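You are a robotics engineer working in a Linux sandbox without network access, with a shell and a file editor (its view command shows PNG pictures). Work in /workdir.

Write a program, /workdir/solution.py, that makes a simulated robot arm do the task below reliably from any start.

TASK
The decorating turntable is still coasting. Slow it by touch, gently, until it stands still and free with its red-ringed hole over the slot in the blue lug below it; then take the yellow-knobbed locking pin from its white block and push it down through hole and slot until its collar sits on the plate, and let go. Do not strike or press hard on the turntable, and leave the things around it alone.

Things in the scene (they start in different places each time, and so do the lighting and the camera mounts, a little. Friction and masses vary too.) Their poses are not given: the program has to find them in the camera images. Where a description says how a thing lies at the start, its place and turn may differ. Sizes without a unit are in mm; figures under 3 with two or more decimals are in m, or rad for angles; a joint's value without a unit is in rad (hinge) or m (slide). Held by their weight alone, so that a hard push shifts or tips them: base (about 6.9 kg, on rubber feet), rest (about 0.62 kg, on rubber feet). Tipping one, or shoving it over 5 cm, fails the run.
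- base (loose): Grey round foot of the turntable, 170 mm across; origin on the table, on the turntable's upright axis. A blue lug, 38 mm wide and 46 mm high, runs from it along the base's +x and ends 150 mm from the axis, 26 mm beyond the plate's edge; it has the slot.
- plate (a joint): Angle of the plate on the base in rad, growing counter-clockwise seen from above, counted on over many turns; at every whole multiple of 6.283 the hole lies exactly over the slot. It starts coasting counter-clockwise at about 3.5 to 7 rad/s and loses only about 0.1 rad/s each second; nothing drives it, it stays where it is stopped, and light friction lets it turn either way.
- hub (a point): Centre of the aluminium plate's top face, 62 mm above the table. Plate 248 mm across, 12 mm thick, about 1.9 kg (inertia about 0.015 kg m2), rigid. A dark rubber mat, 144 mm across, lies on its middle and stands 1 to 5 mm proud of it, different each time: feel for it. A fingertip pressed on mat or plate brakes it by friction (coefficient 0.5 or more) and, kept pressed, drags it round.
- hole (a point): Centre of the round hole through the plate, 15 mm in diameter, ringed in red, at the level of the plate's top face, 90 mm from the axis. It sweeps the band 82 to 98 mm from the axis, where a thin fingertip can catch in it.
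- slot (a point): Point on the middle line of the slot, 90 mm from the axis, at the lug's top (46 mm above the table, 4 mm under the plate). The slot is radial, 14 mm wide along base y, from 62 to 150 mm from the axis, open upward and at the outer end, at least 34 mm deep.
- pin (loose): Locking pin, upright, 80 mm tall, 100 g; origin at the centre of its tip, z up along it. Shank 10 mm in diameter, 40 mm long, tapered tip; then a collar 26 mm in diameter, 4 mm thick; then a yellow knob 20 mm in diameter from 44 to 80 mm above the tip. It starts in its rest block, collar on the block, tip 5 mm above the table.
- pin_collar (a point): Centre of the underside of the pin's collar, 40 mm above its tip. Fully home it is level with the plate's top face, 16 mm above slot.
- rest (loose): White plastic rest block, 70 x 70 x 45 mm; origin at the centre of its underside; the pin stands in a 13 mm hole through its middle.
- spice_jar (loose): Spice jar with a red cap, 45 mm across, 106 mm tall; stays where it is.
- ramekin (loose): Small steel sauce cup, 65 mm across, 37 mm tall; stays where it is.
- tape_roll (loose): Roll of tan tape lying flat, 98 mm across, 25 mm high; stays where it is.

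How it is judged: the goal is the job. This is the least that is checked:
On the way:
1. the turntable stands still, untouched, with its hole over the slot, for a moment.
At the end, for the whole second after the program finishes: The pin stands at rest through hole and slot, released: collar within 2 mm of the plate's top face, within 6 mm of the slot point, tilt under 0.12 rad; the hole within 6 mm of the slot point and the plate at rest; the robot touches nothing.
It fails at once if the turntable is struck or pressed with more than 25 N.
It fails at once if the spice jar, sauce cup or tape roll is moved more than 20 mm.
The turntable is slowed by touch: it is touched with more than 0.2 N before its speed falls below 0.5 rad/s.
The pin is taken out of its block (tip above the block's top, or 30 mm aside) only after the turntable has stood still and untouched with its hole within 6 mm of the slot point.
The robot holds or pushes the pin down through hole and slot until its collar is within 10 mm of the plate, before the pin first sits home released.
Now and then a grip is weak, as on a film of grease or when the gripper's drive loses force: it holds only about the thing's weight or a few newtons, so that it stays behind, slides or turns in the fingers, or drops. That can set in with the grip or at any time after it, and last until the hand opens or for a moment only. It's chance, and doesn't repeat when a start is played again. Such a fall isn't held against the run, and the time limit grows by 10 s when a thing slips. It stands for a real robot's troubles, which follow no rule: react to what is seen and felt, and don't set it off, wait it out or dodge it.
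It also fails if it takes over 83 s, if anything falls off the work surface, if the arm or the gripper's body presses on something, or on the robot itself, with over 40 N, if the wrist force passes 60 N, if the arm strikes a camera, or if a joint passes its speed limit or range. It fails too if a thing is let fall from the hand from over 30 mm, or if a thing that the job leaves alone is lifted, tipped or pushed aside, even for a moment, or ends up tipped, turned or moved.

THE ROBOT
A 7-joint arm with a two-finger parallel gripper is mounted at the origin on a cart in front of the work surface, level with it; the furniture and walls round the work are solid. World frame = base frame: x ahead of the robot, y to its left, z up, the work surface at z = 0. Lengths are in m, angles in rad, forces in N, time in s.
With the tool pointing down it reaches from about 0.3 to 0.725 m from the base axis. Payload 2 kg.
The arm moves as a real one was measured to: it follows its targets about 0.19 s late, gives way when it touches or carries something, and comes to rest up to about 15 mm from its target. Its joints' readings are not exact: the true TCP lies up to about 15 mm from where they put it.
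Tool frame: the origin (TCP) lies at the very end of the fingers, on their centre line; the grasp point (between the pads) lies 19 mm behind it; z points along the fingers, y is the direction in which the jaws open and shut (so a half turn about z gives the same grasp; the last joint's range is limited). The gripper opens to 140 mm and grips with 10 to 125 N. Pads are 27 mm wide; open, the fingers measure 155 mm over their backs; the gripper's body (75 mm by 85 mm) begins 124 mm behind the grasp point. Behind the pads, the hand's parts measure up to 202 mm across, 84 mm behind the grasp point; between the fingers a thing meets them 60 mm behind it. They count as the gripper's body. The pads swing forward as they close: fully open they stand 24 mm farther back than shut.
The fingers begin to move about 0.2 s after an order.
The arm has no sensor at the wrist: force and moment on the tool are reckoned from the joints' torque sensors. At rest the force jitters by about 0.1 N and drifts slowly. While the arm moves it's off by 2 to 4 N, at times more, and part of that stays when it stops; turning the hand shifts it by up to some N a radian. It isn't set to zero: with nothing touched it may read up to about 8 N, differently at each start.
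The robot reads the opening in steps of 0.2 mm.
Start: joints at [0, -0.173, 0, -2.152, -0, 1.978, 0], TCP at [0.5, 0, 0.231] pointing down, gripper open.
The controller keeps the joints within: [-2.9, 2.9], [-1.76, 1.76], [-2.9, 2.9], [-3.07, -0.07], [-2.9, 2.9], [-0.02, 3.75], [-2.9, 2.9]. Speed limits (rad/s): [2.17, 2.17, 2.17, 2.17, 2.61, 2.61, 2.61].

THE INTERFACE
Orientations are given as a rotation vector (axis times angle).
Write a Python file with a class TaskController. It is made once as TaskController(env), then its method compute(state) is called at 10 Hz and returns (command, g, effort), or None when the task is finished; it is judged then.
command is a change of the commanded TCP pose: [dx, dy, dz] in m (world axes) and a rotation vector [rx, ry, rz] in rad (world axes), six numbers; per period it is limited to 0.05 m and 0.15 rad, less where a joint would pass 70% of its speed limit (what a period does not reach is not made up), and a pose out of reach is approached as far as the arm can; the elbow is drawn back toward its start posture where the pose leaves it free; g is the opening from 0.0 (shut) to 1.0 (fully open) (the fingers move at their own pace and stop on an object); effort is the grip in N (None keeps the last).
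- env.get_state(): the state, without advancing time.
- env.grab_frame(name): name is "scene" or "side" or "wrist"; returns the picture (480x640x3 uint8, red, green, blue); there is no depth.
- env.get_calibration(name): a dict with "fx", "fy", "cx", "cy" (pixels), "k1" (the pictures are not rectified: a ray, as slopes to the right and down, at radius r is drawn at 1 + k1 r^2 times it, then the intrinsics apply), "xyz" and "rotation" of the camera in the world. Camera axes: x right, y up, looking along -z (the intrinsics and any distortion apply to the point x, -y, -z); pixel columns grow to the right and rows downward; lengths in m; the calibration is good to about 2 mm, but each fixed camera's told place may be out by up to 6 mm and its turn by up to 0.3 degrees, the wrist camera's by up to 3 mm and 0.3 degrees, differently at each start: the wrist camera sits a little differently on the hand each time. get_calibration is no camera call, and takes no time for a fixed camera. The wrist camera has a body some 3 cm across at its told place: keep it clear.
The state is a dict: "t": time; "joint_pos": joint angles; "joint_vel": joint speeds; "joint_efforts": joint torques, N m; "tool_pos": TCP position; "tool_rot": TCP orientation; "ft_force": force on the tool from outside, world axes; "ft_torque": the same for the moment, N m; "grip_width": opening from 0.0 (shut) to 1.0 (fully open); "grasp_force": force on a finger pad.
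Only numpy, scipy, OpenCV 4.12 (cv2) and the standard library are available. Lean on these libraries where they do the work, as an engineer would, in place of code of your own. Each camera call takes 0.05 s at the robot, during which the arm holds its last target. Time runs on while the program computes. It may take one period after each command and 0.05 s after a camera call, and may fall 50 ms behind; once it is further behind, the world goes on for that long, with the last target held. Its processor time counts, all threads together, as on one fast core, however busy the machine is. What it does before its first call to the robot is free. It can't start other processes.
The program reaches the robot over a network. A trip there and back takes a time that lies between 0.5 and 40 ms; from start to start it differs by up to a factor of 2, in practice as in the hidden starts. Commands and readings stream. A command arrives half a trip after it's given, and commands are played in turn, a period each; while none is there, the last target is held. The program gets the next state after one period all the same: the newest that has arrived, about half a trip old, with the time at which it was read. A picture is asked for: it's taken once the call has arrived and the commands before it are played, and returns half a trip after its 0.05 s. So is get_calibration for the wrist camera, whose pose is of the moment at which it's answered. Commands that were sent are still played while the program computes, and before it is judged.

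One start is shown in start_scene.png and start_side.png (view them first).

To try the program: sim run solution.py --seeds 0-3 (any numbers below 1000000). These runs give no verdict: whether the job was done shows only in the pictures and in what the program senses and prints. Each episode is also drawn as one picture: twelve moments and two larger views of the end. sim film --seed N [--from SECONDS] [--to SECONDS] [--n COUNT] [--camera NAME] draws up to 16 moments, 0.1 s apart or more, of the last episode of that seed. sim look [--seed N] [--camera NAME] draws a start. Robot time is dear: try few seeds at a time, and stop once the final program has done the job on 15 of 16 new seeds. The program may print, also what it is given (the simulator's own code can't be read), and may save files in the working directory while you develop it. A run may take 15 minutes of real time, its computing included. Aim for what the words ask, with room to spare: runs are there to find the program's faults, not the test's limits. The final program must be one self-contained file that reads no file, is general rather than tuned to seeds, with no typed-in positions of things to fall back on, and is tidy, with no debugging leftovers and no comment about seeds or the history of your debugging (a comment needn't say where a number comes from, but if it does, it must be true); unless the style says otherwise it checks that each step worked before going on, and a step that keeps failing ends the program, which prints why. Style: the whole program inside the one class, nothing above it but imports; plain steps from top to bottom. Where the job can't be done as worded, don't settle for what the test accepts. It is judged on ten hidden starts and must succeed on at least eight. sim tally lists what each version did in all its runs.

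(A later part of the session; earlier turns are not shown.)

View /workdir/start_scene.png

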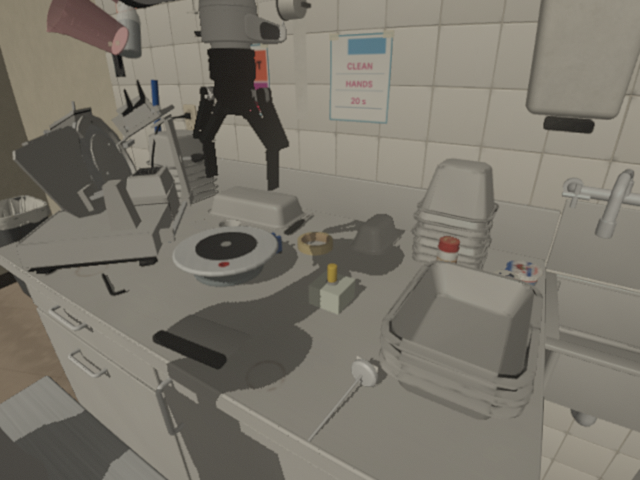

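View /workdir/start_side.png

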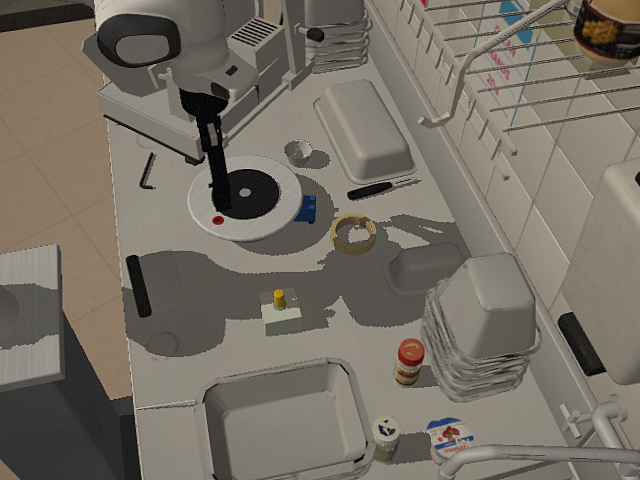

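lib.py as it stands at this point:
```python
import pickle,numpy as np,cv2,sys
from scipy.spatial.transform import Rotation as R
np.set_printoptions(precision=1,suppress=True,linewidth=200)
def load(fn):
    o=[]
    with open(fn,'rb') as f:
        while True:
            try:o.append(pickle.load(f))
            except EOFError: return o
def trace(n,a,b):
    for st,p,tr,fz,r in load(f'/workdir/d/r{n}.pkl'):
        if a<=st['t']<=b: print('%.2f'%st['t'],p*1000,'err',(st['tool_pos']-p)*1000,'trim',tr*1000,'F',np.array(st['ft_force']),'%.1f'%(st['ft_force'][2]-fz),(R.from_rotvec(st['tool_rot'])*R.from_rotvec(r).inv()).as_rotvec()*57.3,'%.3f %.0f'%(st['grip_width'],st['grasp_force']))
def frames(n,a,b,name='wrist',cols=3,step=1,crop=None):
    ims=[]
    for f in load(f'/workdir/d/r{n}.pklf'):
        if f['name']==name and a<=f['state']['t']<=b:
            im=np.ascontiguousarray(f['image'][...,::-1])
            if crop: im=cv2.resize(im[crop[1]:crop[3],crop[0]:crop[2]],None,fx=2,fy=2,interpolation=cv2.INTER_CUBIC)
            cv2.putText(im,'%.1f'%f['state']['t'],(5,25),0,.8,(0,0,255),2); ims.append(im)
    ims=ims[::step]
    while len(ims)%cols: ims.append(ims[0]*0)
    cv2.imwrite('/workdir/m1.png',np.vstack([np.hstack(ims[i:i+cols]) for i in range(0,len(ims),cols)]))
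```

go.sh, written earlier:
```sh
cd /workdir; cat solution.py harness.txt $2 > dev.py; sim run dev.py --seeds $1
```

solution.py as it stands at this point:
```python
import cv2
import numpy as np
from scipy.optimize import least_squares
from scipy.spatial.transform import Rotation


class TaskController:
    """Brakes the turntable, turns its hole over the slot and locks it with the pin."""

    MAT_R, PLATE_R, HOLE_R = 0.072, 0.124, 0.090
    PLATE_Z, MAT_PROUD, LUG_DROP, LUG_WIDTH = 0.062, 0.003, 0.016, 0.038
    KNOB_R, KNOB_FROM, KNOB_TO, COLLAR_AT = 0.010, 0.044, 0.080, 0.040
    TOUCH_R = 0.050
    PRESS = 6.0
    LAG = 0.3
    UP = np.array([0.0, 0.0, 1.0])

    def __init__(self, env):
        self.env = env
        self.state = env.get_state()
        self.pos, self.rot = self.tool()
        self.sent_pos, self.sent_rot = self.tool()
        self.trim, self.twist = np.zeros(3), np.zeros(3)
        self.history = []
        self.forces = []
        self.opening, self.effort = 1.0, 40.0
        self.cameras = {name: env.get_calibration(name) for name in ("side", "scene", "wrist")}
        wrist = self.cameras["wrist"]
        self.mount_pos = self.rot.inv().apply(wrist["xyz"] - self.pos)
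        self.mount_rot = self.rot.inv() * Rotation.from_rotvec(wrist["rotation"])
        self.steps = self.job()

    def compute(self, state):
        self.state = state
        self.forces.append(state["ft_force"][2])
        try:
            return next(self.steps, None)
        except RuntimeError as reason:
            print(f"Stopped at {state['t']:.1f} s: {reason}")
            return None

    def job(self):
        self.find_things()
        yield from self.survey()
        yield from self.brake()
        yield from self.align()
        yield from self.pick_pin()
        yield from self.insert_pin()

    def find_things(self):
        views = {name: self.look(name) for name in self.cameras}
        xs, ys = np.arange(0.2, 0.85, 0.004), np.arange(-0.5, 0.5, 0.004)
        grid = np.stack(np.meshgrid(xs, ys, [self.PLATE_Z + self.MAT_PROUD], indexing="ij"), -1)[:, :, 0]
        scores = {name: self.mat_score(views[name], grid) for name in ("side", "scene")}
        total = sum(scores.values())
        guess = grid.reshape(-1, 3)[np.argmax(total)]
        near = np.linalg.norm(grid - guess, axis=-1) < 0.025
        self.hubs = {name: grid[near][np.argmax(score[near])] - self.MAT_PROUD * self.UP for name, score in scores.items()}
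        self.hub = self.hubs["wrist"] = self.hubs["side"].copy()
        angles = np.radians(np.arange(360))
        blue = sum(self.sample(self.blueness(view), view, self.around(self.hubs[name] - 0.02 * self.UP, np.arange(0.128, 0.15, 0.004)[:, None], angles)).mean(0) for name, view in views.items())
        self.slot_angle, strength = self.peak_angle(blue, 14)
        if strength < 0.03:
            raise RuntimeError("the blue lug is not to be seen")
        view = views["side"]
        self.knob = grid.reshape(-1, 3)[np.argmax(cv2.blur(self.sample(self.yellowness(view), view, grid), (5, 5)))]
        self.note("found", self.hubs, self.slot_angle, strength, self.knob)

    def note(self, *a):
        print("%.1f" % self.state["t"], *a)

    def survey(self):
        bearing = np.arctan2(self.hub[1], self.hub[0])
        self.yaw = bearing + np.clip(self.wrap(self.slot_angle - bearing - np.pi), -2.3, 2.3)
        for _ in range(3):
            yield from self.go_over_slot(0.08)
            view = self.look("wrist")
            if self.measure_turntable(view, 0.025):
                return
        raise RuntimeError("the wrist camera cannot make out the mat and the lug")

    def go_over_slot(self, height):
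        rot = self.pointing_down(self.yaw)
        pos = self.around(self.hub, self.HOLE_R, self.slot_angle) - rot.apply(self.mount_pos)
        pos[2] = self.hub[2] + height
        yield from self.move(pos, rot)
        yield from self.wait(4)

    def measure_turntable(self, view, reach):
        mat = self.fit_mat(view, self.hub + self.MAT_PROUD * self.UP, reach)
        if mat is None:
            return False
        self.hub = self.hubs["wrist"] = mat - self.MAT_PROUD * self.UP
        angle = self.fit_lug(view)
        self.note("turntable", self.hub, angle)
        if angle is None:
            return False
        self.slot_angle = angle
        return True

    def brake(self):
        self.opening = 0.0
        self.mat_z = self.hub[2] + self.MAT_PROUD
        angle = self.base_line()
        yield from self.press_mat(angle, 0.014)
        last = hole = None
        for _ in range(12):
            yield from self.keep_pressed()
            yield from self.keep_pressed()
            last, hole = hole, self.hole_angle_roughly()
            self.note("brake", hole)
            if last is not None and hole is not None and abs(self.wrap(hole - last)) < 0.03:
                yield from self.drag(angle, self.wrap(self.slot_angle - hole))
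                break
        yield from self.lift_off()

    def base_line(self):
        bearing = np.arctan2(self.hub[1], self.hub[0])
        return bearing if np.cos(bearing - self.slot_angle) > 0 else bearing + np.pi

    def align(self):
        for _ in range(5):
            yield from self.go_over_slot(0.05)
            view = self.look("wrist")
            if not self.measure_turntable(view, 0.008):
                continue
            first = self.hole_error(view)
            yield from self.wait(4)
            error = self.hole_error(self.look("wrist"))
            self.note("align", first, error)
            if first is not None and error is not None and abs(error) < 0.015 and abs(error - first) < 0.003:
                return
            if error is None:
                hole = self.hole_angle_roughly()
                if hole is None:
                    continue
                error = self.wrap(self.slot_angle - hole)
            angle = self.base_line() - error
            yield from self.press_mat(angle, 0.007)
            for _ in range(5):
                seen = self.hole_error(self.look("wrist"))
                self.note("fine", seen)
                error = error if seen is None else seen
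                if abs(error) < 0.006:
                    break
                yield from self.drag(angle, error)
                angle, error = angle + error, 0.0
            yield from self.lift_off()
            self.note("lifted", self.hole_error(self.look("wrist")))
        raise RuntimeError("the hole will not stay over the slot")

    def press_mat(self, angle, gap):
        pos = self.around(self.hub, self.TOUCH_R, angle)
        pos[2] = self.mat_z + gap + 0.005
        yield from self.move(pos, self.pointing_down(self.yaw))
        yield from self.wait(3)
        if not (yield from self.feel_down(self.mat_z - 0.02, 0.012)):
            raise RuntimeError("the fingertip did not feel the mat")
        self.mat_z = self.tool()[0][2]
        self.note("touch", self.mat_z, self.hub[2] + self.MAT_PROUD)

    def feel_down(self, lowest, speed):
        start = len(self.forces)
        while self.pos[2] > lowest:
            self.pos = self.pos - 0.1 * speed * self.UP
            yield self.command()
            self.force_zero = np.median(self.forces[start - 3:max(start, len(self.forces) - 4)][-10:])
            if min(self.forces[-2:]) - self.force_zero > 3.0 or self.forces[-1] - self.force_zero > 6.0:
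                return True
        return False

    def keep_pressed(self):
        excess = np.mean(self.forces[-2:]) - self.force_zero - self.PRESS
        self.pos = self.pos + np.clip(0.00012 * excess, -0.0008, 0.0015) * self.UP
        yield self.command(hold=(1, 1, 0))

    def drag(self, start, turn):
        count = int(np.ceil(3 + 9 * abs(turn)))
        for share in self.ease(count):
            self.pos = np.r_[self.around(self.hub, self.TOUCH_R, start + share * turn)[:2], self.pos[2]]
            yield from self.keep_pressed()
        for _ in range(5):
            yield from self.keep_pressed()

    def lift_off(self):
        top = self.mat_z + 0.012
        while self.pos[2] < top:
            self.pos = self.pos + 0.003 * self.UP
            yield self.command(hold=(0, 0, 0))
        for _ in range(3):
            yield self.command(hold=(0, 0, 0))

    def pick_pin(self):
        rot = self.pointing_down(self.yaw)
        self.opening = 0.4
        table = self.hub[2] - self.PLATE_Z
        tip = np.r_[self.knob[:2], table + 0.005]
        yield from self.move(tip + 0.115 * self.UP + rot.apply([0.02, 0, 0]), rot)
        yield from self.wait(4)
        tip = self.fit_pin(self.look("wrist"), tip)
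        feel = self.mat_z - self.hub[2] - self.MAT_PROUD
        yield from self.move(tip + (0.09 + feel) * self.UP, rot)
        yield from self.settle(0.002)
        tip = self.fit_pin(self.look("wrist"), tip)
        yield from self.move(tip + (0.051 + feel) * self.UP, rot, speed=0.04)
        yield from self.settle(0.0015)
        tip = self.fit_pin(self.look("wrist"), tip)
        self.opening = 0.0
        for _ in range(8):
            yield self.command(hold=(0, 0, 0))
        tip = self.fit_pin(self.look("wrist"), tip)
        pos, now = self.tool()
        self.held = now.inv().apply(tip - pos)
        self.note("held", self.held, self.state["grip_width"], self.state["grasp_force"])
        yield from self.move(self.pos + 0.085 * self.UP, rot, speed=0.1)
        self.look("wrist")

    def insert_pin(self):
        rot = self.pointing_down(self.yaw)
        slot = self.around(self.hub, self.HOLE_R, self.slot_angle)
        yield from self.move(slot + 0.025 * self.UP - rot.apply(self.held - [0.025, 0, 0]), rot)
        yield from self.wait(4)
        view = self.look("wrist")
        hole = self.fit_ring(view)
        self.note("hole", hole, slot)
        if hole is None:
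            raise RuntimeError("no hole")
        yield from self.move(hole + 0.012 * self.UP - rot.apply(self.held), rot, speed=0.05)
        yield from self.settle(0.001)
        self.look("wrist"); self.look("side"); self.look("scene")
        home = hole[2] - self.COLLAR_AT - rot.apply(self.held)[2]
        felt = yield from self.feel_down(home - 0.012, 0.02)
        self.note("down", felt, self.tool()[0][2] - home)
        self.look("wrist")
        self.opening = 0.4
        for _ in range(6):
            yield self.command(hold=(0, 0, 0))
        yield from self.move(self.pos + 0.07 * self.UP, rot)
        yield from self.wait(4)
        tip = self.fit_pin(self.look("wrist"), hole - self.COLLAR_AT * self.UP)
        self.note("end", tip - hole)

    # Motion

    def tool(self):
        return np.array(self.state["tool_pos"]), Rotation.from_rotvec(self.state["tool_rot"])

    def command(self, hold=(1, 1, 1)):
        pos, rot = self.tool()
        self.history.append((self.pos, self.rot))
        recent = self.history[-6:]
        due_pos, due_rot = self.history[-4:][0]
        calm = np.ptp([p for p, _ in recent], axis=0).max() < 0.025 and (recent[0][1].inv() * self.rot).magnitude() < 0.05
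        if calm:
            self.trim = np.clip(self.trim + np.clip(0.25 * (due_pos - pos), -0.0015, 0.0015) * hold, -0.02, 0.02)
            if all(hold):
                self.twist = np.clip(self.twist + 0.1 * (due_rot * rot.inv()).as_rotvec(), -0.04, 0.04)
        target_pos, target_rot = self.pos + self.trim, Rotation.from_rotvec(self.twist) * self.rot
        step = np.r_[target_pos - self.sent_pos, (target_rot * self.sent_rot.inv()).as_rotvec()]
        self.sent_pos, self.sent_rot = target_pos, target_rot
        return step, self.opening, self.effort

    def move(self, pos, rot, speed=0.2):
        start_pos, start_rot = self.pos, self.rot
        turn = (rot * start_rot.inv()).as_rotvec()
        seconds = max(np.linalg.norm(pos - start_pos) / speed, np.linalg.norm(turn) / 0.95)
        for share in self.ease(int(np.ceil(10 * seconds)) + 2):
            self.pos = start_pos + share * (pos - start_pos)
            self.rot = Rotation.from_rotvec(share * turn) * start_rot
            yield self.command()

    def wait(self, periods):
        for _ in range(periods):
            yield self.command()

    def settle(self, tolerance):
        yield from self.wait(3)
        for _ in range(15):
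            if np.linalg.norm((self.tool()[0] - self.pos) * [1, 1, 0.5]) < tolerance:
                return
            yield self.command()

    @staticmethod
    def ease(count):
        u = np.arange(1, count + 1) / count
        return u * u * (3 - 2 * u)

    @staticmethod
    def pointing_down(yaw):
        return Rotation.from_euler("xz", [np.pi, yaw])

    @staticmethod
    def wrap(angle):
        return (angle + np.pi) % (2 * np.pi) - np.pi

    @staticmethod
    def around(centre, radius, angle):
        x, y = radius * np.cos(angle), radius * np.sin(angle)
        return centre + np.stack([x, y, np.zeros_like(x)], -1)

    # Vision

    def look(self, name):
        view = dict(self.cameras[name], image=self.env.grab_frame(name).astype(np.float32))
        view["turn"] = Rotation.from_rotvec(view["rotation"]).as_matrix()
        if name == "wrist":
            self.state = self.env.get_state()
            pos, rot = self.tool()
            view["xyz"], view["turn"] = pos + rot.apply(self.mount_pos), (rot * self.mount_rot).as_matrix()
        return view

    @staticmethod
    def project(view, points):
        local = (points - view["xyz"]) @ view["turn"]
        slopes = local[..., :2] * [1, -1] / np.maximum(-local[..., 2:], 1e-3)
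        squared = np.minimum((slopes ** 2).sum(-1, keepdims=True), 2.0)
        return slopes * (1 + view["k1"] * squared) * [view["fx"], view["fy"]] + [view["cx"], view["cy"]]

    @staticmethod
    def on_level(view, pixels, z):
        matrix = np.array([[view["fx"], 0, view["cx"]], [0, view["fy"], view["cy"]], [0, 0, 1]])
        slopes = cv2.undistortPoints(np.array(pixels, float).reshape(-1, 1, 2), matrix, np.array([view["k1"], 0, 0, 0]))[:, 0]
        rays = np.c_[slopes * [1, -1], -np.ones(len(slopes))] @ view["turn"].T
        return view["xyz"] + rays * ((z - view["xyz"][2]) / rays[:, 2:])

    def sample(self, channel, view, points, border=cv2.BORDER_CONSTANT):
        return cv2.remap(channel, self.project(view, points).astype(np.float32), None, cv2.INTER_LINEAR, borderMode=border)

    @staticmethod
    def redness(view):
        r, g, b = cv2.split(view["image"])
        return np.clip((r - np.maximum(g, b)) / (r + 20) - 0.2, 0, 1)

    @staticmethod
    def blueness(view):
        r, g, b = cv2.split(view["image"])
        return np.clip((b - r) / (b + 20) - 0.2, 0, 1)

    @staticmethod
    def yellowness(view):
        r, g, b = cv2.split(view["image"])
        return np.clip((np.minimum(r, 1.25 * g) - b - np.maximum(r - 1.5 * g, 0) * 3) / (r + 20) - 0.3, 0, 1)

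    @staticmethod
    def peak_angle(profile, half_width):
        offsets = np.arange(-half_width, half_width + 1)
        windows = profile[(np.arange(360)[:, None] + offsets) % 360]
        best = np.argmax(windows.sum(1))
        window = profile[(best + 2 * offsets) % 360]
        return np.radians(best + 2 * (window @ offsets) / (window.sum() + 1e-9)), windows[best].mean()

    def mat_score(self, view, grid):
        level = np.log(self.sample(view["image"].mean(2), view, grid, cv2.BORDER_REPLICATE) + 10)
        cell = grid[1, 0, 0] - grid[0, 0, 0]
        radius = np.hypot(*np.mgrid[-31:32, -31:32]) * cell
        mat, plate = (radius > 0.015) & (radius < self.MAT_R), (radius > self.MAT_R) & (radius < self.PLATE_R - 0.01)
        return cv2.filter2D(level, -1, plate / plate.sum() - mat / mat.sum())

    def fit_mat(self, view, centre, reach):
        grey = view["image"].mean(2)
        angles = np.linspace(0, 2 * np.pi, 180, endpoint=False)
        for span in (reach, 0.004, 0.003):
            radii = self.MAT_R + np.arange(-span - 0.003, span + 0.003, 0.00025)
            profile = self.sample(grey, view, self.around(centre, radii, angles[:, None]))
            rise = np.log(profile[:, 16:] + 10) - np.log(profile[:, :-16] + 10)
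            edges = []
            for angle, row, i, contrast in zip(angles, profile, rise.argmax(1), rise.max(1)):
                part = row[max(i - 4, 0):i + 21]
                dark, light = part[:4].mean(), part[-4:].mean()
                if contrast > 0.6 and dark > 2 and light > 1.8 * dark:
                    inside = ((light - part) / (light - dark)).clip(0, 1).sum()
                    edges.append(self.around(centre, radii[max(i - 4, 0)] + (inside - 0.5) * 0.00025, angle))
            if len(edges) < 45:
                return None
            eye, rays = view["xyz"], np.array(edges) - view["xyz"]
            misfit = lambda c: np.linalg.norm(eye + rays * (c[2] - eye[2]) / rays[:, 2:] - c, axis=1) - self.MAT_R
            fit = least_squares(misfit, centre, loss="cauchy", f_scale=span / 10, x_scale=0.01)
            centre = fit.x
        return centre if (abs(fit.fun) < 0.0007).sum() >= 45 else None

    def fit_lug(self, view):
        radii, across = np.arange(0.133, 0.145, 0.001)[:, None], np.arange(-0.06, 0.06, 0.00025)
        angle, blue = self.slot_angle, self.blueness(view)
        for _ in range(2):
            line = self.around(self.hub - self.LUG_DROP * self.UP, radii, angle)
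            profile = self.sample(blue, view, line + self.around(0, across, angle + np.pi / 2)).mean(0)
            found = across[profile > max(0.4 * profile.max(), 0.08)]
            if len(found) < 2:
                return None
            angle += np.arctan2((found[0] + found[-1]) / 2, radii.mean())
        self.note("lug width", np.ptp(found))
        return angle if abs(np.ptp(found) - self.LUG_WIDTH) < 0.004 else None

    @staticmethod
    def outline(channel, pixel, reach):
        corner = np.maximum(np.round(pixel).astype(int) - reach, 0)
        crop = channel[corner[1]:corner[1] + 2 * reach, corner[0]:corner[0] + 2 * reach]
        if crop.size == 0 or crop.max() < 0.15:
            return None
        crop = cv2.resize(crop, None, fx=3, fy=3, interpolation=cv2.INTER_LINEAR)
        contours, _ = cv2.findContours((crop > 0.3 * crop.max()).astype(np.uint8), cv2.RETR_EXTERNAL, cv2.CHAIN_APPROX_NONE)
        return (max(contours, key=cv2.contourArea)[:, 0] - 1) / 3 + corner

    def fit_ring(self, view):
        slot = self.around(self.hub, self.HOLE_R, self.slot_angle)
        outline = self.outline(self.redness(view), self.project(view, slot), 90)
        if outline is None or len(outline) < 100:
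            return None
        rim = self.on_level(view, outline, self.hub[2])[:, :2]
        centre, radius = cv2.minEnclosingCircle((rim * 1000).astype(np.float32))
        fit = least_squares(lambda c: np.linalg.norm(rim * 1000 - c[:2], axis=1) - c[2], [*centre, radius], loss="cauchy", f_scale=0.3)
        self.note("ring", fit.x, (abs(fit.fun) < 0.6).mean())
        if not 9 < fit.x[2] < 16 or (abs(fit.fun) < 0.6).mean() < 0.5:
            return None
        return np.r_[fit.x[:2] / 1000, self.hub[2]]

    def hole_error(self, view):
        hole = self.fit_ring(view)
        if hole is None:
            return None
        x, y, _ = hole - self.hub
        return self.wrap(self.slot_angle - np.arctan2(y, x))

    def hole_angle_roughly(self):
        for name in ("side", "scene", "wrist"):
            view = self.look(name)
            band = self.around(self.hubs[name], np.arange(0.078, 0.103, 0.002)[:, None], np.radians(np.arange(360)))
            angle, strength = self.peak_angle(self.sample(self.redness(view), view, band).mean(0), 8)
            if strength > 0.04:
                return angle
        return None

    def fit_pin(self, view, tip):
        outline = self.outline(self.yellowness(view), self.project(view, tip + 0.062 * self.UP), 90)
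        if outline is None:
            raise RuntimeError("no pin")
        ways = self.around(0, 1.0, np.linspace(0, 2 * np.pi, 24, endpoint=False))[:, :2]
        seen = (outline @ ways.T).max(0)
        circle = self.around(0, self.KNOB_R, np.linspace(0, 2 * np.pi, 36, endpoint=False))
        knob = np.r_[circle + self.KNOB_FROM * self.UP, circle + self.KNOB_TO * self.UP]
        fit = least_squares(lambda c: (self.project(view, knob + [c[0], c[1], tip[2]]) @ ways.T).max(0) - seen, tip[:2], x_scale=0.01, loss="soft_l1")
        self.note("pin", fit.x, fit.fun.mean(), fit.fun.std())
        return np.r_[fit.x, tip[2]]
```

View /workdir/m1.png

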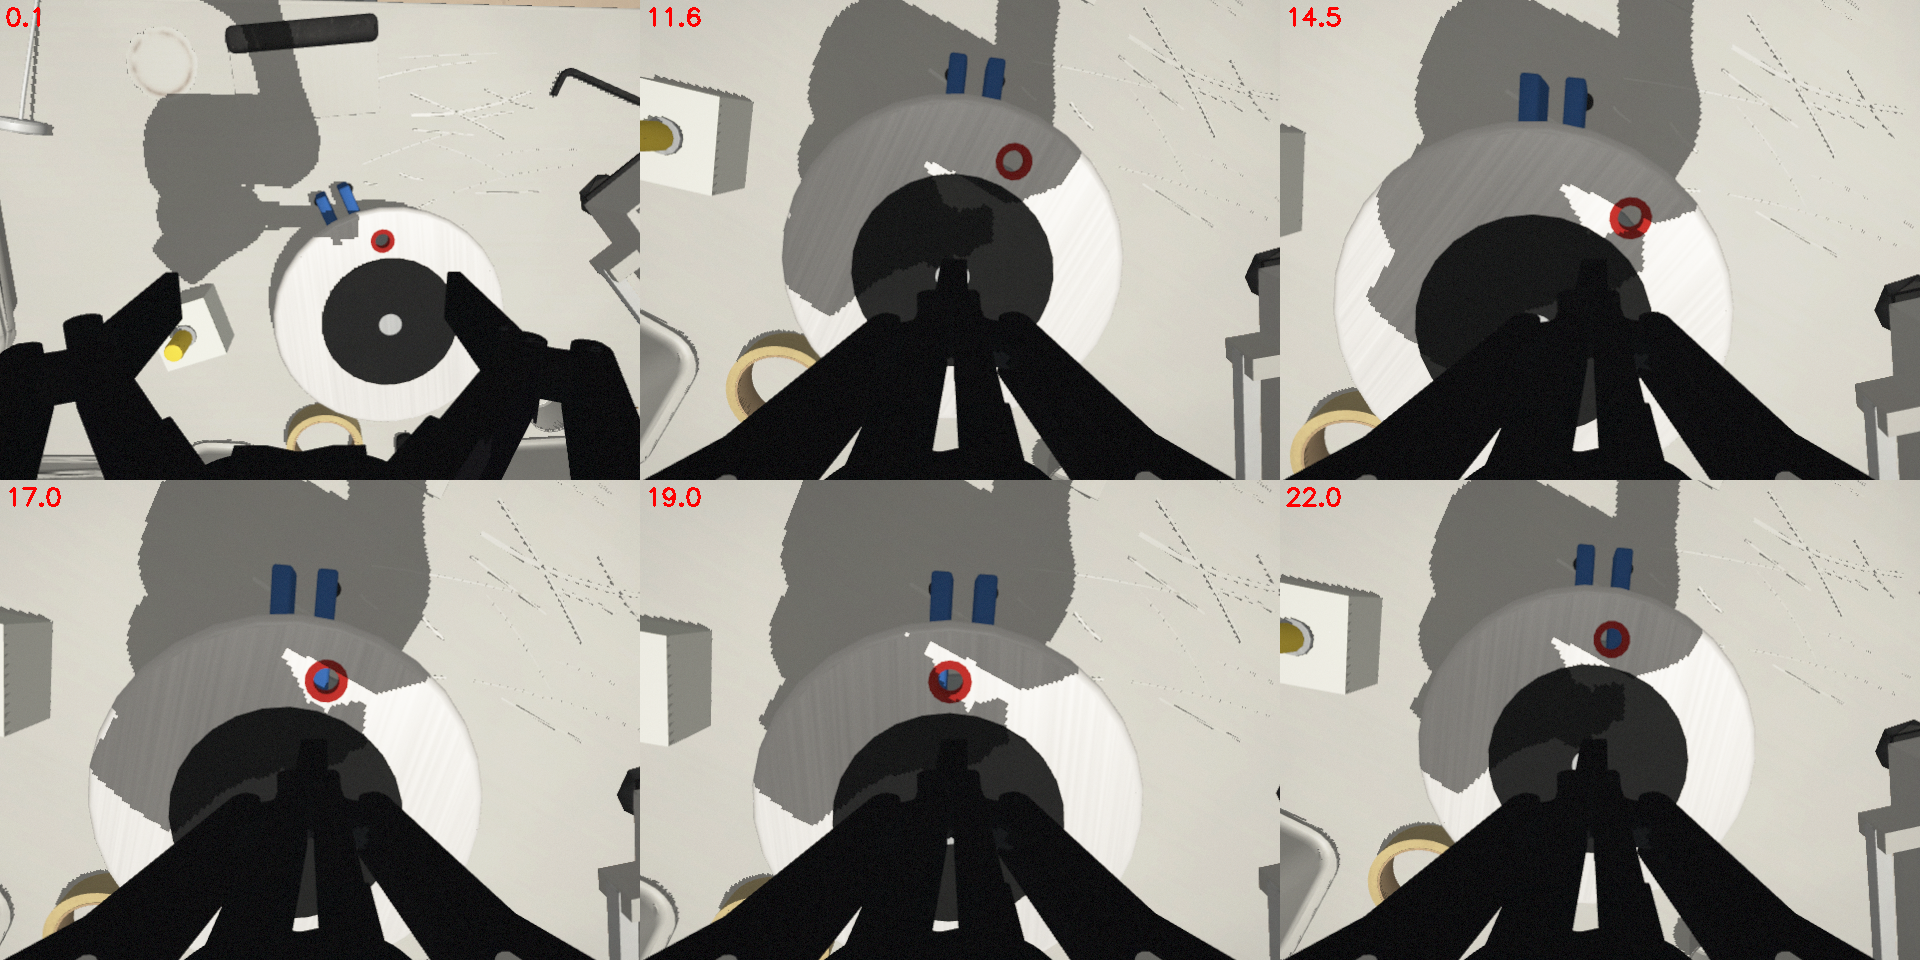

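```bash
cd /workdir; cat > ident.py <<'E'
from lib import *
np.set_printoptions(precision=3)
DH=[(0,.333,0),(0,0,-1),(0,.316,1),(.0825,0,1),(-.0825,.384,-1),(0,0,1),(.088,0,1)]
def fk(q,L=0.107+0.245):
    T=np.eye(4);ax=[];o=[]
    for (a,d,al),t in zip(DH,q):
        al*=np.pi/2;ca,sa,c,s=np.cos(al),np.sin(al),np.cos(t),np.sin(t)
        T=T@np.array([[c,-s,0,a],[s*ca,c*ca,-sa,-d*sa],[s*sa,c*sa,ca,d*ca],[0,0,0,1]]);ax.append(T[:3,2]);o.append(T[:3,3])
    p=T[:3,3]+L*T[:3,2];ax=np.array(ax)
    return p,T[:3,:3],np.r_[np.cross(ax,p-np.array(o)).T,ax.T]
if __name__=='__main__':
  log,fr=pickle.load(open('/workdir/d/probe.pkl','rb'))
  st=log[0][0];p,Rm,J=fk(st['joint_pos']);print(p,st['tool_pos'],R.from_matrix(Rm).as_rotvec(),st['tool_rot'])
  L=0.352+(p[2]-st['tool_pos'][2]);print(L)
  q0=np.array(st['joint_pos']);q=q0.copy();R0=R.from_matrix(Rm)
  for st,c in log[14::2]:
    for _ in range(5):
        p,Rm,J=fk(q,L);Jp=np.linalg.pinv(J)
        q=q+Jp@np.r_[c-p,(R0*R.from_matrix(Rm).inv()).as_rotvec()]+.2*(np.eye(7)-Jp@J)@(q0-q)
    print('%.1f'%st['t'],np.round((q-st['joint_pos'])*1000,1),np.round(np.array(st['joint_vel'])*1000).astype(int))
  print(J)
E
python3 ident.py; python3 -c "
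from lib import *
L=load('d/r671290.pkl')
print([round(l[0]['grasp_force'],2) for l in L[25:125]])"
```

```text
[0.501 0.    0.231] [0.501 0.    0.232] [ 3.142 -0.     0.003] [ 3.142 -0.     0.003]
0.35086600169978266
1.6 [-0. -0.  0.  0.  0. -0.  0.] [0 0 0 0 0 0 0]
1.8 [ 1.9  1.   2.5 -3.3  0.5  4.3  4.1] [0 0 0 1 0 0 0]
2.0 [ 14.3   8.2  16.5 -23.6   3.4  33.1  31.9] [ 7 20 46 -9  0  0  0]
2.2 [ 23.9  16.2  24.9 -38.1   7.2  60.6  56.9] [  91   70  116 -113    0  180  177]
2.4 [ 21.2  19.4  24.1 -33.    9.7  59.9  56.3] [ 126  113  127 -129    0  231  236]
2.6 [ 10.9  14.   18.2 -22.3  10.4  46.   41.6] [108 108  82 -80  -1 175 187]
2.8 [ -3.8  -0.   10.7 -14.   10.4  26.3  19.4] [ 59  54   8 -17   1  57  70]
3.0 [ -7.5  -3.9  10.4 -13.4  10.4  22.8  14.4] [ 2  1  1 -1  1  8  4]
3.2 [ -7.4  -3.9  10.4 -13.4  10.4  22.5  14. ] [ 0  0  0 -1  0 -1  1]
3.4 [ -8.1  -3.9  11.1 -13.4  10.4  22.5  13.8] [ 11   0 -13  -1   0   1   1]
3.8 [-13.4  -3.1  16.2 -12.4  10.3  22.4  13.4] [ 7  0 -6  1 -1  0  0]
4.0 [-16.    2.4  18.4  -6.3   9.7  21.3  13.3] [ 17  -1 -19   0   0   5   0]
4.2 [-19.4  10.6  21.6   3.1   8.8  18.7  13.1] [ 16   1 -20   1   0  10   0]
4.4 [-22.4  17.3  24.6  12.6   7.9  14.4  12.9] [ 15  13 -19   0   0  19  -1]
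4.6 [-25.1  18.7  27.6  16.5   7.2  11.6  12.8] [ 13  27 -17  27   0   1   0]
4.8 [-27.8  14.5  30.5  12.    7.1  11.5  12.8] [ 14  20 -15  22   0   0   1]
5.0 [-30.4  12.1  33.3   9.7   7.1  11.5  12.8] [ 14   5 -12   2   0  -1   0]
5.2 [-33.1   8.9  36.    6.    7.5  12.   12.9] [ 12   0 -12   0   1   0  -1]
5.4 [-35.7   1.7  38.9  -2.2   8.2  13.1  13.1] [ 13   0 -10   1   0  -1  -1]
5.6 [-38.4  -6.9  41.6 -12.    9.2  14.3  13.2] [13  0 -9  0  0  1  1]
5.8 [-41.1 -14.1  44.1 -20.2  10.   15.3  12.7] [13  0 -8  1  0  0  3]
6.0 [-43.7 -17.1  46.2 -23.5  10.4  15.7  12. ] [12  1 -7 -3 -1  0  4]
6.2 [-45.9 -17.1  48.1 -22.7  10.4  15.7  11.7] [ 9  0 -9 -4 -1  0  1]
6.4 [-47.5 -17.   50.2 -22.4  10.4  15.7  12.2] [ 8  0 -9  0  0  0  2]
6.6 [-47.8 -16.2  53.3 -21.4  10.5  15.5  14.8] [12  1 -2  0  0  0 12]
6.8 [-48.9 -14.8  56.3 -19.8  10.7  15.4  16.5] [24  0 -1  0  0  1 24]
7.0 [-51.8 -13.4  59.2 -18.2  10.9  15.2  16.5] [28  0  0 -1  0  1 28]
7.2 [-55.3 -12.5  61.1 -17.1  11.   15.   14.9] [22  0  0 -1  0  0 23]
7.4 [-58.4 -12.3  61.4 -16.9  11.1  15.   12.1] [10  1  1 -1  0  0 10]
7.6 [-59.2 -12.3  61.4 -16.9  11.1  15.   11.2] [ 0  0  0  0  0 -1  1]
7.8 [-60.5 -12.8  60.8 -17.6  11.   15.1   9.2] [ 4 -1 -7  0  0  1  0]
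8.0 [-63.2 -14.1  60.6 -19.   10.8  15.3   4.5] [  0   0 -17   0  -1   0   0]
8.2 [-65.9 -15.5  61.9 -20.6  10.6  15.5  -1.1] [  0   0 -24  -1  -1   0  -1]
8.4 [-68.1 -16.7  64.2 -22.   10.4  15.6  -5.8] [  0   0 -23   0   0   0   0]
8.6 [-69.1 -17.1  66.9 -22.5  10.4  15.7  -7.8] [  0  -1 -14   1   0   1   0]
8.8 [-69.1 -17.1  68.4 -22.5  10.4  15.7  -7.8] [ 0  0 -2  1  1  1  1]
9.0 [-69.1 -16.9  68.4 -22.8  10.4  16.2  -7.8] [-1  0  0  0  0  0  0]
9.2 [-69.  -15.2  68.4 -24.8  10.2  20.4  -7.7] [ 0  1  0 -7 -1 -1  0]
9.4 [-68.8 -12.1  68.4 -26.6   9.9  27.7  -7.4] [  0   0  -1 -18   0  -1   0]
9.6 [-68.6  -7.9  68.5 -26.7   9.5  33.1  -7.1] [  0   0   0 -36   0  39   0]
9.8 [-68.2  -2.9  68.4 -24.4   9.1  34.6  -6.8] [  0   0  -1 -45   0  53   0]
10.0 [-67.9   2.1  68.2 -21.3   8.6  35.2  -6.4] [  1   7  -1 -45   0  57   0]
10.2 [-67.5   4.2  68.  -19.3   8.1  34.7  -6. ] [  0  24  -1 -36   0  57   0]
10.4 [-67.1   3.7  67.8 -18.2   7.6  33.3  -5.6] [  1  26  -1 -27   0  53   0]
10.6 [-66.8   2.5  67.7 -17.2   7.3  31.3  -5.3] [  0  22   1 -21   0  41   0]
10.8 [-66.6   1.   67.6 -15.8   7.   28.6  -5.2] [  1  14  -1 -13   0  25   0]
11.0 [-66.7  -0.7  67.7 -14.4   7.   25.8  -5.2] [ 1  5 -1 -4  1  8  0]
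11.2 [-66.9  -1.   67.9 -14.2   7.   25.3  -5.2] [ 1  0  0  0  0  1 -1]
11.4 [-80.7  -7.   54.7 -21.2   6.3  26.3 -33.6] [  0   0 -40  -5  -1   2   0]
11.6 [-113.2  -16.8   40.8  -29.8    3.1   26.6  -82.8] [ -53    0 -196  -23    0   11 -239]
11.8 [-127.2  -17.9   33.6  -26.7   -2.2   24.5 -104. ] [-227    1 -246  -15    0    9 -447]
12.0 [-119.4   -5.9   32.5  -11.9   -6.3   21.2  -99.2] [-273    0 -243    0   -4   13 -497]
12.2 [-100.8   12.1   37.8    9.3   -6.7   14.8  -77. ] [-247    0 -176    0    0   19 -420]
12.4 [-72.4  20.4  48.5  17.7  -6.2  11.4 -37.7] [-174   18  -63   35    0    0 -242]
12.6 [-51.7  15.8  51.8  11.2  -6.2  11.4 -12.1] [-23  21  -1  21   0  -1 -35]
12.8 [-50.   13.1  48.    9.2  -6.1  11.4 -10.8] [-25   7  47   4   1   1   0]
13.0 [-41.7  12.5  37.6   9.   -6.1  11.4 -10.8] [-51  -1  52   0   0   0   0]
13.2 [-31.   12.5  27.6   9.   -6.1  11.4 -10.8] [-52   0  49   1   1   0   0]
[[ 0.12  -0.19   0.119  0.496  0.053  0.341 -0.   ]
 [ 0.501  0.021  0.491 -0.121  0.225 -0.08   0.   ]
 [-0.    -0.511  0.003  0.447  0.     0.089 -0.   ]
 [ 0.     0.111 -0.048 -0.232  0.786 -0.228  0.002]
 [ 0.     0.994  0.005 -0.973 -0.184 -0.974 -0.   ]
 [ 1.     0.     0.999 -0.006 -0.59  -0.    -1.   ]]
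[0.0, 0.0, 0.0, 0.0, 0.0, 0.0, 0.0, 0.0, 0.0, 0.0, 0.0, 0.0, 0.0, 0.0, 0.0, 0.0, 0.0, 0.0, 0.0, 0.0, 1.28, 1.63, 2.13, 2.13, 2.24, 4.94, 5.06, 4.73, 4.48, 4.17, 4.0, 3.7, 3.51, 3.28, 3.28, 3.28, 3.22, 3.12, 2.53, 1.79, 1.43, 1.61, 1.67, 1.92, 2.85, 2.94, 2.8, 2.8, 2.87, 2.89, 2.87, 2.92, 2.85, 2.8, 2.77, 2.71, 2.67, 2.69, 2.68, 2.58, 2.5, 2.45, 2.42, 2.44, 2.46, 2.66, 2.66, 2.71, 2.17, 1.87, 1.31, 0.73, 0.19, 0.0, 0.0, 0.0, 0.0, 0.0, 0.0, 0.0, 0.0, 0.0, 0.0, 0.0, 0.0, 0.0, 0.0, 0.0, 0.0, 0.0, 0.0, 0.0, 0.0, 0.0, 0.0, 0.0, 0.0, 0.0, 0.0, 0.0]
```

```bash
cd /workdir; cat > simc.py <<'E'
from ident import *
log,fr=pickle.load(open('/workdir/d/probe.pkl','rb'))
L=load('d/r671290.pkl'); q=L[40][0]['joint_pos']; J=fk(q,.351)[2]; Jp=np.linalg.pinv(J)
def run(P,I,Ir,ff,rng,Pr=0):
    d=np.array([6,15,7,16,12,15,11])*1e-3*rng.uniform(.7,1.3,7); b=rng.normal(0,.004,7)
    a=rng.uniform(0,6.28); st=np.array([.025*np.cos(a),.025*np.sin(a),.03,0,0,0])
    e=lambda n:(lambda u:u*u*(3-2*u))(np.arange(1,n+1)/n)
    G=[st]*4+[st*(1-s)+s*np.array([0,0,.015,0,0,0]) for s in e(7)]+[np.array([0,0,.015,0,0,0])]*12+[np.array([0,0,.015-.002*k,0,0,0]) for k in range(1,25)]
    q=Jp@st+d*rng.choice([-1,1],7)+b; trim=np.zeros(6); prev=Jp@st; out=[]; s=np.zeros(7); hist=[st]*3
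    for g in G:
        x=J@q; out.append(x-g); err=hist[-3]-x; 
        s=np.clip(s+Jp@(g-hist[-1])/.002,-1,1); hist.append(g)
        trim+=np.clip(np.r_[[I]*3,[Ir]*3]*err,-.002,.002)
        c=Jp@(g+trim+np.r_[[P]*3,[Pr]*3]*err)+ff*s*np.array([6,15,7,16,12,15,11])*1e-3
        for k in range(10):
            u=prev+(c-prev)*k/10; r=u+b-q; v=np.sign(r)*np.maximum(abs(r)-d,0)/.17
            run.v+=(v-run.v)*.01/.05; q=q+run.v*.01
        prev=c
    o=np.array(out); return np.hypot(o[[22,32,36,42],0]-.05*o[[22,32,36,42],4],o[[22,32,36,42],1]+.05*o[[22,32,36,42],3])*1000
for P,I,Ir,ff in [(0,.25,.1,0),(0,.25,0,0),(.5,.25,0,0),(1,.25,0,0),(1,.4,0,0),(1.5,.4,0,0),(.7,.35,0,0),(1,.3,.05,0),(1,.3,0,.7),(.7,.25,0,.7)]:
    rng=np.random.default_rng(0); r=[]
    for i in range(60): run.v=np.zeros(7); r.append(run(P,I,Ir,ff,rng))
    print(P,I,Ir,ff,np.mean(r,0),np.percentile(r,95,axis=0))
E
python3 simc.py
```

```text
0 0.25 0.1 0 [1.789 4.681 3.242 1.543] [5.252 8.884 8.509 6.712]
0 0.25 0 0 [1.946 4.43  3.029 1.339] [4.72  9.513 7.466 1.843]
0.5 0.25 0 0 [1.062 3.265 2.223 2.7  ] [2.325 6.952 6.676 8.888]
1 0.25 0 0 [1.368 3.425 2.781 1.959] [2.642 7.692 5.922 4.082]
1 0.4 0 0 [1.105 2.748 1.888 1.52 ] [2.374 6.221 3.271 3.574]
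1.5 0.4 0 0 [1.183 1.997 2.367 2.182] [2.297 5.43  5.887 5.574]
0.7 0.35 0 0 [1.098 2.972 1.857 1.648] [2.72  7.196 3.715 6.328]
1 0.3 0.05 0 [1.25  3.514 2.231 1.57 ] [3.267 6.825 4.227 3.459]
1 0.3 0 0.7 [1.299 3.472 2.312 2.475] [2.967 8.301 6.162 6.093]
0.7 0.25 0 0.7 [1.182 3.332 2.528 1.965] [2.965 9.315 6.714 5.495]
```

```bash
cd /workdir; cat > ed.py <<'E'
import re
def sub(name,new,fn='/workdir/solution.py'):
    s=open(fn).read()
    m=re.search(r'^    def %s\(.*?(?=^    def |^    @|^    # |\Z)'%name,s,re.S|re.M)
    assert m,name
    open(fn,'w').write(s[:m.start()]+(new.strip('\n')+'\n\n' if new else '')+s[m.end():])
def rep(a,b,fn='/workdir/solution.py'):
    s=open(fn).read(); assert a in s,a
    open(fn,'w').write(s.replace(a,b))
E
python3 - <<'E'
from ed import *
rep("TOUCH_R = 0.050","TOUCH_R = 0.054")
rep("PRESS = 6.0","PRESS = 4.5")
rep("self.trim, self.twist = np.zeros(3), np.zeros(3)","self.trim, self.held = np.zeros(3), np.zeros(3)")
sub('command','''
    def command(self, steer=True):
        pos, rot = self.tool()
        self.history.append((self.pos, self.rot))
        recent = self.history[-6:]
        due_pos, due_rot = self.history[-4:][0]
        calm = np.ptp([p for p, _ in recent], axis=0).max() < 0.025 and (recent[0][1].inv() * self.rot).magnitude() < 0.05
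        miss = np.zeros(3)
        if steer and calm:
            miss = np.clip(due_pos + due_rot.apply(self.held) - pos - rot.apply(self.held), -0.004, 0.004)
            self.trim = np.clip(self.trim + 0.3 * miss, -0.02, 0.02)
        elif steer:
            self.trim = 0.8 * self.trim
        target = self.pos + self.trim + 0.8 * miss
        step = np.r_[target - self.sent_pos, (self.rot * self.sent_rot.inv()).as_rotvec()]
        self.sent_pos, self.sent_rot = target, self.rot
        return step, self.opening, self.effort
''')
rep("self.command(hold=(0, 0, 0))","self.command(steer=False)")
sub('press_mat','''
    def press_mat(self, angle, gap):
        pos = self.around(self.hub, self.TOUCH_R, angle)
        pos[2] = self.mat_z + gap
        yield from self.move(pos, self.pointing_down(self.yaw))
        yield from self.wait(3)
        self.force_zero = np.median(self.forces[-4:])
        while self.load() < 0.5:
            if self.pos[2] < self.mat_z - 0.025:
                raise RuntimeError("the fingertip did not feel the mat")
            self.pos = self.pos - 0.0016 * self.UP
            yield self.command()
        self.mat_z = self.tool()[0][2]
        self.note("touch", self.mat_z, self.hub[2] + self.MAT_PROUD)
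        self.relax()

    def load(self):
        return max(2 * self.state["grasp_force"], self.forces[-1] - self.force_zero - 5.0)

    def relax(self):
        pos, self.rot = self.tool()
        self.pos, self.trim = np.r_[pos[:2], self.sent_pos[2]], np.zeros(3)
''')
sub('keep_pressed','''
    def keep_pressed(self):
        self.pos = self.pos + np.clip(0.0003 * (self.load() - self.PRESS), -0.0012, 0.002) * self.UP
        yield self.command(steer=False)
''')
sub('drag','''
    def drag(self, start, turn):
        self.rot = self.pointing_down(self.yaw)
        for share in self.ease(int(np.ceil(3 + 9 * abs(turn)))):
            self.pos = np.r_[self.around(self.hub, self.TOUCH_R, start + share * turn)[:2], self.pos[2]]
            yield from self.keep_pressed()
        for _ in range(3):
            yield from self.keep_pressed()

    def creep(self):
        way = last = None
        for _ in range(40):
            error, now = self.hole_error(self.look("wrist")), self.state["t"]
            if error is None:
                break
            rate = 0.0 if last is None else (error - last[0]) / (now - last[1])
            step = 0.0015 if way is None else 0.0
            way, last = way or np.sign(error), (error, now)
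            left = way * (error + 0.15 * rate)
            self.note("creep %.3f %.3f" % (error, rate))
            if left < 0.004:
                break
            step += np.clip(0.011 * left, 0.0003, 0.004)
            radial = (self.tool()[0] - self.hub) * [1, 1, 0]
            self.pos = self.pos + way * step * np.cross(self.UP, radial) / np.linalg.norm(radial)
            yield from self.keep_pressed()
''')
sub('lift_off','''
    def lift_off(self):
        self.relax()
        for _ in range(4):
            yield from self.keep_pressed()
        self.look("wrist")
        self.note("prelift", self.hole_error(self.look("wrist")))
        for _ in range(3):
            self.pos = self.pos + 0.011 * self.UP
            yield self.command(steer=False)
        for _ in range(2):
            yield self.command(steer=False)
''')
s=open('solution.py').read()
a=s.index("            angle = self.base_line() - error"); b=s.index("            yield from self.lift_off()\n            self.note(\"lifted")
s=s[:a]+'''            angle = self.base_line() - error
            yield from self.press_mat(angle, 0.010)
            if abs(error) > 0.5:
                yield from self.drag(angle, error - 0.2 * np.sign(error))
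            yield from self.creep()
'''+s[b:]
s=s.replace("        self.look(\"wrist\")\n        self.note(\"prelift","        self.note(\"prelift").replace("self.press_mat(angle, 0.014)","self.press_mat(angle, 0.016)").replace("abs(error) < 0.015","abs(error) < 0.02")
open('solution.py','w').write(s)
rep('''        self.note("ring", fit.x, (abs(fit.fun) < 0.6).mean())\n''','')
E
bash go.sh 0
```

```text
seed 0: ran (29.28 s)
  peaks (forces smoothed over 0.04 s; joint_speed as a share of its limit): {'wrist_N': 8.81, 'joint_speed': 0.25}
  printed:
    /workdir/d/r671290.pkl
    0.1 found {'side': array([0.6  , 0.092, 0.062]), 'scene': array([0.608, 0.092, 0.062]), 'wrist': array([0.6  , 0.092, 0.062])} 3.6596734975911764 0.54243565 [ 0.624 -0.12   0.065]
    1.6 lug width 0.03750000000000003
    1.6 turntable [0.6133 0.0806 0.0656] 3.565174552380049
    3.8 touch 0.06764631226260799 0.0686233151198234
    4.0 brake 1.9017018973166957
    4.3 brake 2.729338039419696
    4.6 brake 3.1295312744153847
    4.8 brake 3.129940683199296
    6.3 prelift 0.1615140135816926
    7.8 lug width 0.03750000000000003
    7.8 turntable [0.6114 0.0823 0.0621] 3.5687846450000498
    8.2 align 0.09904123650691155 0.0952944064807344
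    9.9 touch 0.06788300398091415 0.06512416935927795
    10.0 creep 0.113 0.000
    10.1 creep 0.115 0.008
    10.3 creep 0.109 -0.035
    10.4 creep 0.098 -0.075
    10.6 creep 0.084 -0.098
    10.7 creep 0.063 -0.140
    10.9 creep 0.038 -0.163
    11.0 creep 0.019 -0.127
    11.5 prelift 0.010893699805508916
    12.0 lifted -0.001452572883152925
    13.0 lug width 0.03750000000000003
    13.0 turntable [0.6114 0.0817 0.0628] 3.5669795928088437
    13.4 align -0.006522527021587621 -0.007431959976038627
    15.1 pin [ 0.6313 -0.1397] 0.9229006598212162 0.5259110758318927
    16.4 pin [ 0.6308 -0.1419] 0.9933564970325964 0.613493689059263
    18.2 pin [ 0.6308 -0.1384] 1.2369593865098591 0.6722204178528006
    19.0 pin [ 0.6313 -0.1398] 1.07880170819697 0.5955033423600686
    19.0 held [ 0.0005 -0.0003  0.0532] 0.12644285714285713 39.80732406489551
    21.9 hole [0.5305 0.0419 0.0628] [0.5294 0.0446 0.0628]
    26.3 down True -0.0007761030130736812
    28.0 pin [0.5269 0.0465] 0.8633220508475387 0.41875852316985956
    28.0 end [-0.0036  0.0046 -0.04  ]
seed 0 drawn, picture: /workdir/pics/film_3_0.png
1 run
```

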